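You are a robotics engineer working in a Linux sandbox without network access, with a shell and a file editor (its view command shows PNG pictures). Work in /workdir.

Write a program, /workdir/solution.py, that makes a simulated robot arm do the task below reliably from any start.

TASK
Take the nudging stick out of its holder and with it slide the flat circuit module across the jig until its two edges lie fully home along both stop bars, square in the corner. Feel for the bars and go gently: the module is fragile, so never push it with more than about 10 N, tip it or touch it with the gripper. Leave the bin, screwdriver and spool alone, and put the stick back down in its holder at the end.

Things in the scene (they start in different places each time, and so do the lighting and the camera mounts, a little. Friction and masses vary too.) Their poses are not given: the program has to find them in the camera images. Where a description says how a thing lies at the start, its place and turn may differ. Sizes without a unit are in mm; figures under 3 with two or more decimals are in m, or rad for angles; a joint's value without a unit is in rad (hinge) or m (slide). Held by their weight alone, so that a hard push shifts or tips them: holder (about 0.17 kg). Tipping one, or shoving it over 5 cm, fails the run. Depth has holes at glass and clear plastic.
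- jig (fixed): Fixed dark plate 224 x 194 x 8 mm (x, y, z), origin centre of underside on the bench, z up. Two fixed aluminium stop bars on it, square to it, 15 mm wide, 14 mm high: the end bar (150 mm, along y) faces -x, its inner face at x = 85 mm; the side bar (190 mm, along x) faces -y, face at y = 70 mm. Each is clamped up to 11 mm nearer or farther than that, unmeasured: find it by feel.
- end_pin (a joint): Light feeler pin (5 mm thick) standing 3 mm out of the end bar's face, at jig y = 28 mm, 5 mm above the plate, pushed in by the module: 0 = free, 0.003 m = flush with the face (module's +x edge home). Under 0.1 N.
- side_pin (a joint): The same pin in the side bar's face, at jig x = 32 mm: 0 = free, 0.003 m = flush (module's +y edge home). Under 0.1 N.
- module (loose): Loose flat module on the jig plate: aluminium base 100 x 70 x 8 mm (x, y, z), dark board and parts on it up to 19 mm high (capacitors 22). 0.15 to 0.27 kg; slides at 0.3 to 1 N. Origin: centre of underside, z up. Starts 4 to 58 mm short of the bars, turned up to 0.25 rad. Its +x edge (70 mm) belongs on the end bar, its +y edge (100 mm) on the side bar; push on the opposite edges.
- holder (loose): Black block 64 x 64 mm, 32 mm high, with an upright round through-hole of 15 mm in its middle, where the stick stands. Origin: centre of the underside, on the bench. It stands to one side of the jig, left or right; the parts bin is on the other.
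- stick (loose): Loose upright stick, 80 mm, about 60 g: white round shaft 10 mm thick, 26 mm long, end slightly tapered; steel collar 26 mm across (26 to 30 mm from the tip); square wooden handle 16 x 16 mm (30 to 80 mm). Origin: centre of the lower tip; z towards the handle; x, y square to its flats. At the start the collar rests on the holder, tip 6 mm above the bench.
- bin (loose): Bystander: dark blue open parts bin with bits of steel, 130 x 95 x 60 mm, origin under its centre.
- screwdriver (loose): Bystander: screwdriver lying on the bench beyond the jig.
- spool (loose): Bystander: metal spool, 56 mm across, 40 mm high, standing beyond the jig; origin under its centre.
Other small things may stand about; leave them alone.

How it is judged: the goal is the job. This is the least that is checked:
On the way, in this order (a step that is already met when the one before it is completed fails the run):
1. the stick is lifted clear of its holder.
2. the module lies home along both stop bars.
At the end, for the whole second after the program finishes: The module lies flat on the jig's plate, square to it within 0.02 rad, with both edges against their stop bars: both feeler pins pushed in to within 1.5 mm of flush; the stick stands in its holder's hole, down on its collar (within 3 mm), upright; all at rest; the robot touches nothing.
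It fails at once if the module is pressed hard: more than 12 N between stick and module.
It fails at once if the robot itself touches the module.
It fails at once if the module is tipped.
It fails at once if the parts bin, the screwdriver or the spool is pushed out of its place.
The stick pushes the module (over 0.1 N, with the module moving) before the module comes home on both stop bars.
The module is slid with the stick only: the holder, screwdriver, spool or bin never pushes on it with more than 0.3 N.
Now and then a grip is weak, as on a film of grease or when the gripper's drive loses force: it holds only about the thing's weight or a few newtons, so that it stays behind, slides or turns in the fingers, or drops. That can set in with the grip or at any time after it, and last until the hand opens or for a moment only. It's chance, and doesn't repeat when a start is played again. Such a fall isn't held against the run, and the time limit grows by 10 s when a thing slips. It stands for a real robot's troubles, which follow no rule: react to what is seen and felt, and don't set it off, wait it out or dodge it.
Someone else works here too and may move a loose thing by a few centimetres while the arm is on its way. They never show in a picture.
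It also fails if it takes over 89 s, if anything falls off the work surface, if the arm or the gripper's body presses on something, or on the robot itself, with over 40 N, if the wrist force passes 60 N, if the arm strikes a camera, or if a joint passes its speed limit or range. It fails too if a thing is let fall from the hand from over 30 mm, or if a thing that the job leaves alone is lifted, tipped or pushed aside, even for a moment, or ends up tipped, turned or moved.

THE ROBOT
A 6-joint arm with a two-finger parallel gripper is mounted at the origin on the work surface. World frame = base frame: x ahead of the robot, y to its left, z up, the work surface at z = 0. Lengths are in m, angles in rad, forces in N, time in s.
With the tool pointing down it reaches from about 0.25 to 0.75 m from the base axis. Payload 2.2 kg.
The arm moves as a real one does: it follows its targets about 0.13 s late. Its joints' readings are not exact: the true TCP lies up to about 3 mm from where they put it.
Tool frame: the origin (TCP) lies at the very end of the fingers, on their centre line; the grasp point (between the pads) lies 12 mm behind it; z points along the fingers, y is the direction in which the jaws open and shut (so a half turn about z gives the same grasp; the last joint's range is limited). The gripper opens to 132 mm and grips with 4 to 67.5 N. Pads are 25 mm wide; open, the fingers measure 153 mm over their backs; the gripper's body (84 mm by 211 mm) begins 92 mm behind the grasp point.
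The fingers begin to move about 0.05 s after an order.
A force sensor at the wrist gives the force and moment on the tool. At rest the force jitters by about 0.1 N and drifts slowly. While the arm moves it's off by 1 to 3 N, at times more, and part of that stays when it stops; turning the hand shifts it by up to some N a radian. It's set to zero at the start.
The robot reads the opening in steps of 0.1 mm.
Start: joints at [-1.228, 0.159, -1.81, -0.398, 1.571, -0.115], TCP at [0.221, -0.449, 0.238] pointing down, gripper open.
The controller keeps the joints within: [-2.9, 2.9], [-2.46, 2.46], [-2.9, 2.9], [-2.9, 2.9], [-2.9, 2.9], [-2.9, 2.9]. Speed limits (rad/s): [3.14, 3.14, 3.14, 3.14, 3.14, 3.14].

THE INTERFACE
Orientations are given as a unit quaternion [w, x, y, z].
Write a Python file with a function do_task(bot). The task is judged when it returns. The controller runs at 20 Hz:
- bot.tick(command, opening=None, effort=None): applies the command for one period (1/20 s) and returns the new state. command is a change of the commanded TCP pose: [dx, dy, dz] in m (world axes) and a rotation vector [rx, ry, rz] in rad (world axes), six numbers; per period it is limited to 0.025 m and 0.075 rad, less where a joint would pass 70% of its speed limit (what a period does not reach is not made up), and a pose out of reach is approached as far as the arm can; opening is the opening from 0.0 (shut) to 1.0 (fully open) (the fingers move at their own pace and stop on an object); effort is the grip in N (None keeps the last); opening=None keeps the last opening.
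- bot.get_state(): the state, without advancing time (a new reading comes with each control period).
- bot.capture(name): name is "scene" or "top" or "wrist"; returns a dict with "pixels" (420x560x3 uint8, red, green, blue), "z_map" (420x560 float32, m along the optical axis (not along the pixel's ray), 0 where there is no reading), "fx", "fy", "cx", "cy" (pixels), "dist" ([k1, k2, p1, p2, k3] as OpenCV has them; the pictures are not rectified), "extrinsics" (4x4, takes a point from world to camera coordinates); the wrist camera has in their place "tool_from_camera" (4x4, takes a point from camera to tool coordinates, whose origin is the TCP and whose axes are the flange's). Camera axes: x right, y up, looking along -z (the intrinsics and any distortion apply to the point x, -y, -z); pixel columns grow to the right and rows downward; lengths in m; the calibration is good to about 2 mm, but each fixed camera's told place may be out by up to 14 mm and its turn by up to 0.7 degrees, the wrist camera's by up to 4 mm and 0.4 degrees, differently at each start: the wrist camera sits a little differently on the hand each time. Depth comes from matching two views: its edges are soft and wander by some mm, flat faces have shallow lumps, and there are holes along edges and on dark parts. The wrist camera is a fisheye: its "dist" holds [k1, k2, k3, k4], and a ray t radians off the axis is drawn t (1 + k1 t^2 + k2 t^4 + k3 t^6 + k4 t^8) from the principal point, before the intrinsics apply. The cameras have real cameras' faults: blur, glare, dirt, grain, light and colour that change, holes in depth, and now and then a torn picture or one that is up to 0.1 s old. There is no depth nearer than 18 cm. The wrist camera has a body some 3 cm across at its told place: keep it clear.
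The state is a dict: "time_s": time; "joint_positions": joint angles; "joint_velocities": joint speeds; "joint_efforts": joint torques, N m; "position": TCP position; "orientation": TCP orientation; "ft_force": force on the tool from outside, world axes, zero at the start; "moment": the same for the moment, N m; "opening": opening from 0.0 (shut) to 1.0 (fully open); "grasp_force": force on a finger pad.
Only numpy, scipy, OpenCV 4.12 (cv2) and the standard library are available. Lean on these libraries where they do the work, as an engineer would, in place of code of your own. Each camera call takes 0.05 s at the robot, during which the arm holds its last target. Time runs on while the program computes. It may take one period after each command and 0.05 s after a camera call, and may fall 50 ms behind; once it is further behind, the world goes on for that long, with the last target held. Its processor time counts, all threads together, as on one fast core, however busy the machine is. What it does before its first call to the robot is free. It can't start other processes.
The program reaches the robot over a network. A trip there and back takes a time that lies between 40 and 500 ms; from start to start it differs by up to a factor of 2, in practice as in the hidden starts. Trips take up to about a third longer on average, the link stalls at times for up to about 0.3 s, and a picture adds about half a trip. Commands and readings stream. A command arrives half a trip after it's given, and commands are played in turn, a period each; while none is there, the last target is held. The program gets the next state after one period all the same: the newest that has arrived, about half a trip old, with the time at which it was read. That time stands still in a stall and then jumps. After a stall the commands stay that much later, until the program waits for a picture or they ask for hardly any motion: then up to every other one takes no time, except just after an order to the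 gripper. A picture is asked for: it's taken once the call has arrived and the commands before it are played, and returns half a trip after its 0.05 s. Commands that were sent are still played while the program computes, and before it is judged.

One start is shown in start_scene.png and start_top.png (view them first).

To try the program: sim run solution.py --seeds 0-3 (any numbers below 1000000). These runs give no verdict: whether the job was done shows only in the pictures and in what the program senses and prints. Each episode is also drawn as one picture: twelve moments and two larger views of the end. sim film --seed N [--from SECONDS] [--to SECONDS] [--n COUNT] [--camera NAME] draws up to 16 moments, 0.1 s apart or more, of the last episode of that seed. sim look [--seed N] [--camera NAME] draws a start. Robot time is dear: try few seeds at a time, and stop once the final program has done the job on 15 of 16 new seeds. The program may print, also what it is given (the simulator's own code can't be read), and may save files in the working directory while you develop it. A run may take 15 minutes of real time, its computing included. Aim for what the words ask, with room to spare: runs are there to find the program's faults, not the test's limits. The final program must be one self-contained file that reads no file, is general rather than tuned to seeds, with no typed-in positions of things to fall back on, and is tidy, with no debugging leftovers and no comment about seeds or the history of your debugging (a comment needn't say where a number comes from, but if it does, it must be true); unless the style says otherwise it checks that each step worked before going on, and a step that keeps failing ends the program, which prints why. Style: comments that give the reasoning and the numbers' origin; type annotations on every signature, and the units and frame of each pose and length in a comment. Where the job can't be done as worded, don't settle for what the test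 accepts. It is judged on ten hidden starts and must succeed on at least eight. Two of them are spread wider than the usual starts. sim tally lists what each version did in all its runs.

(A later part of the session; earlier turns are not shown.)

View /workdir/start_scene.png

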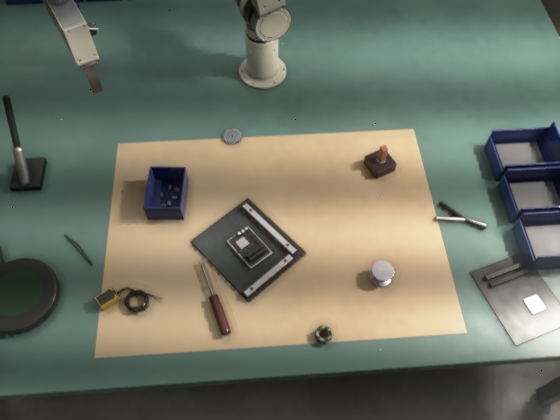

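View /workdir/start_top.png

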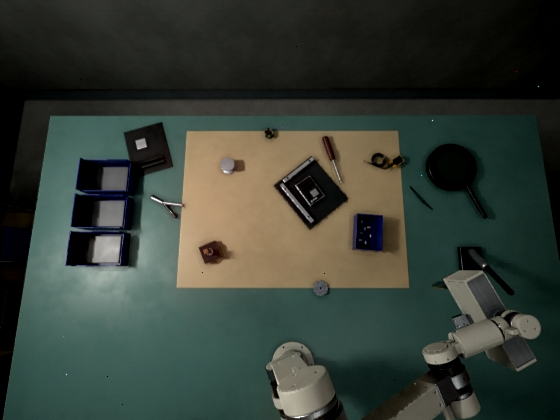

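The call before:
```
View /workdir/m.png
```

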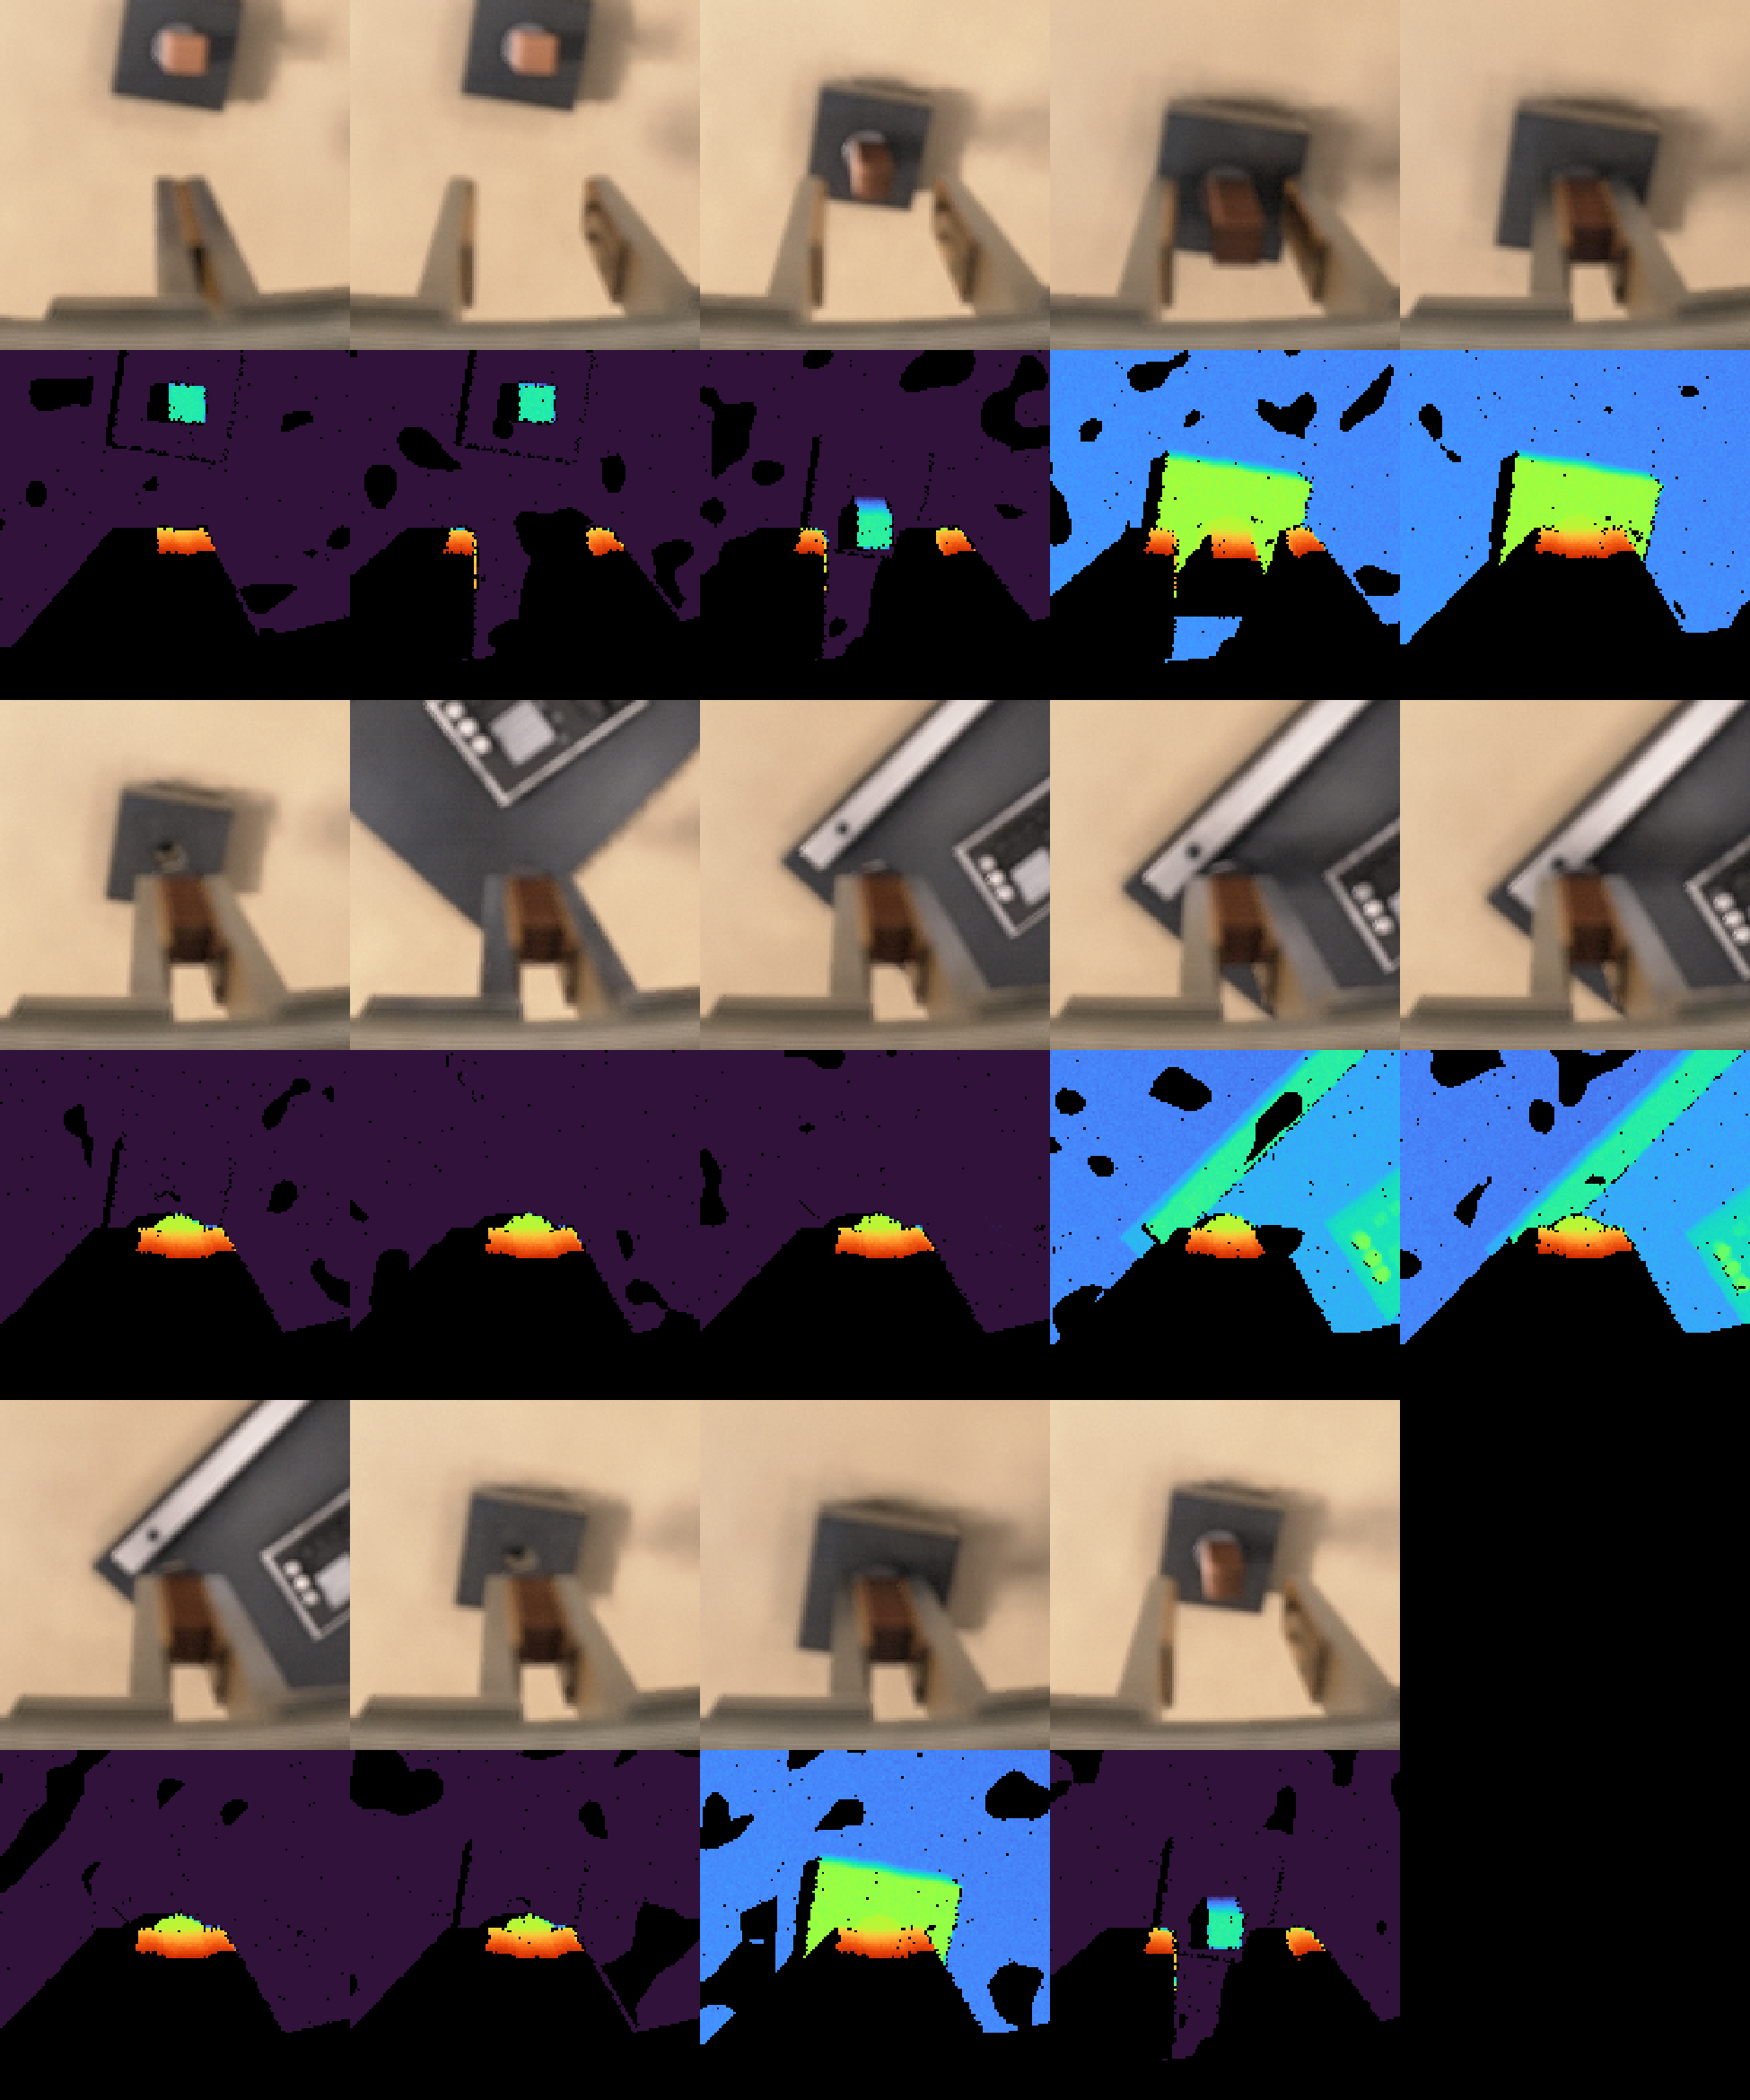

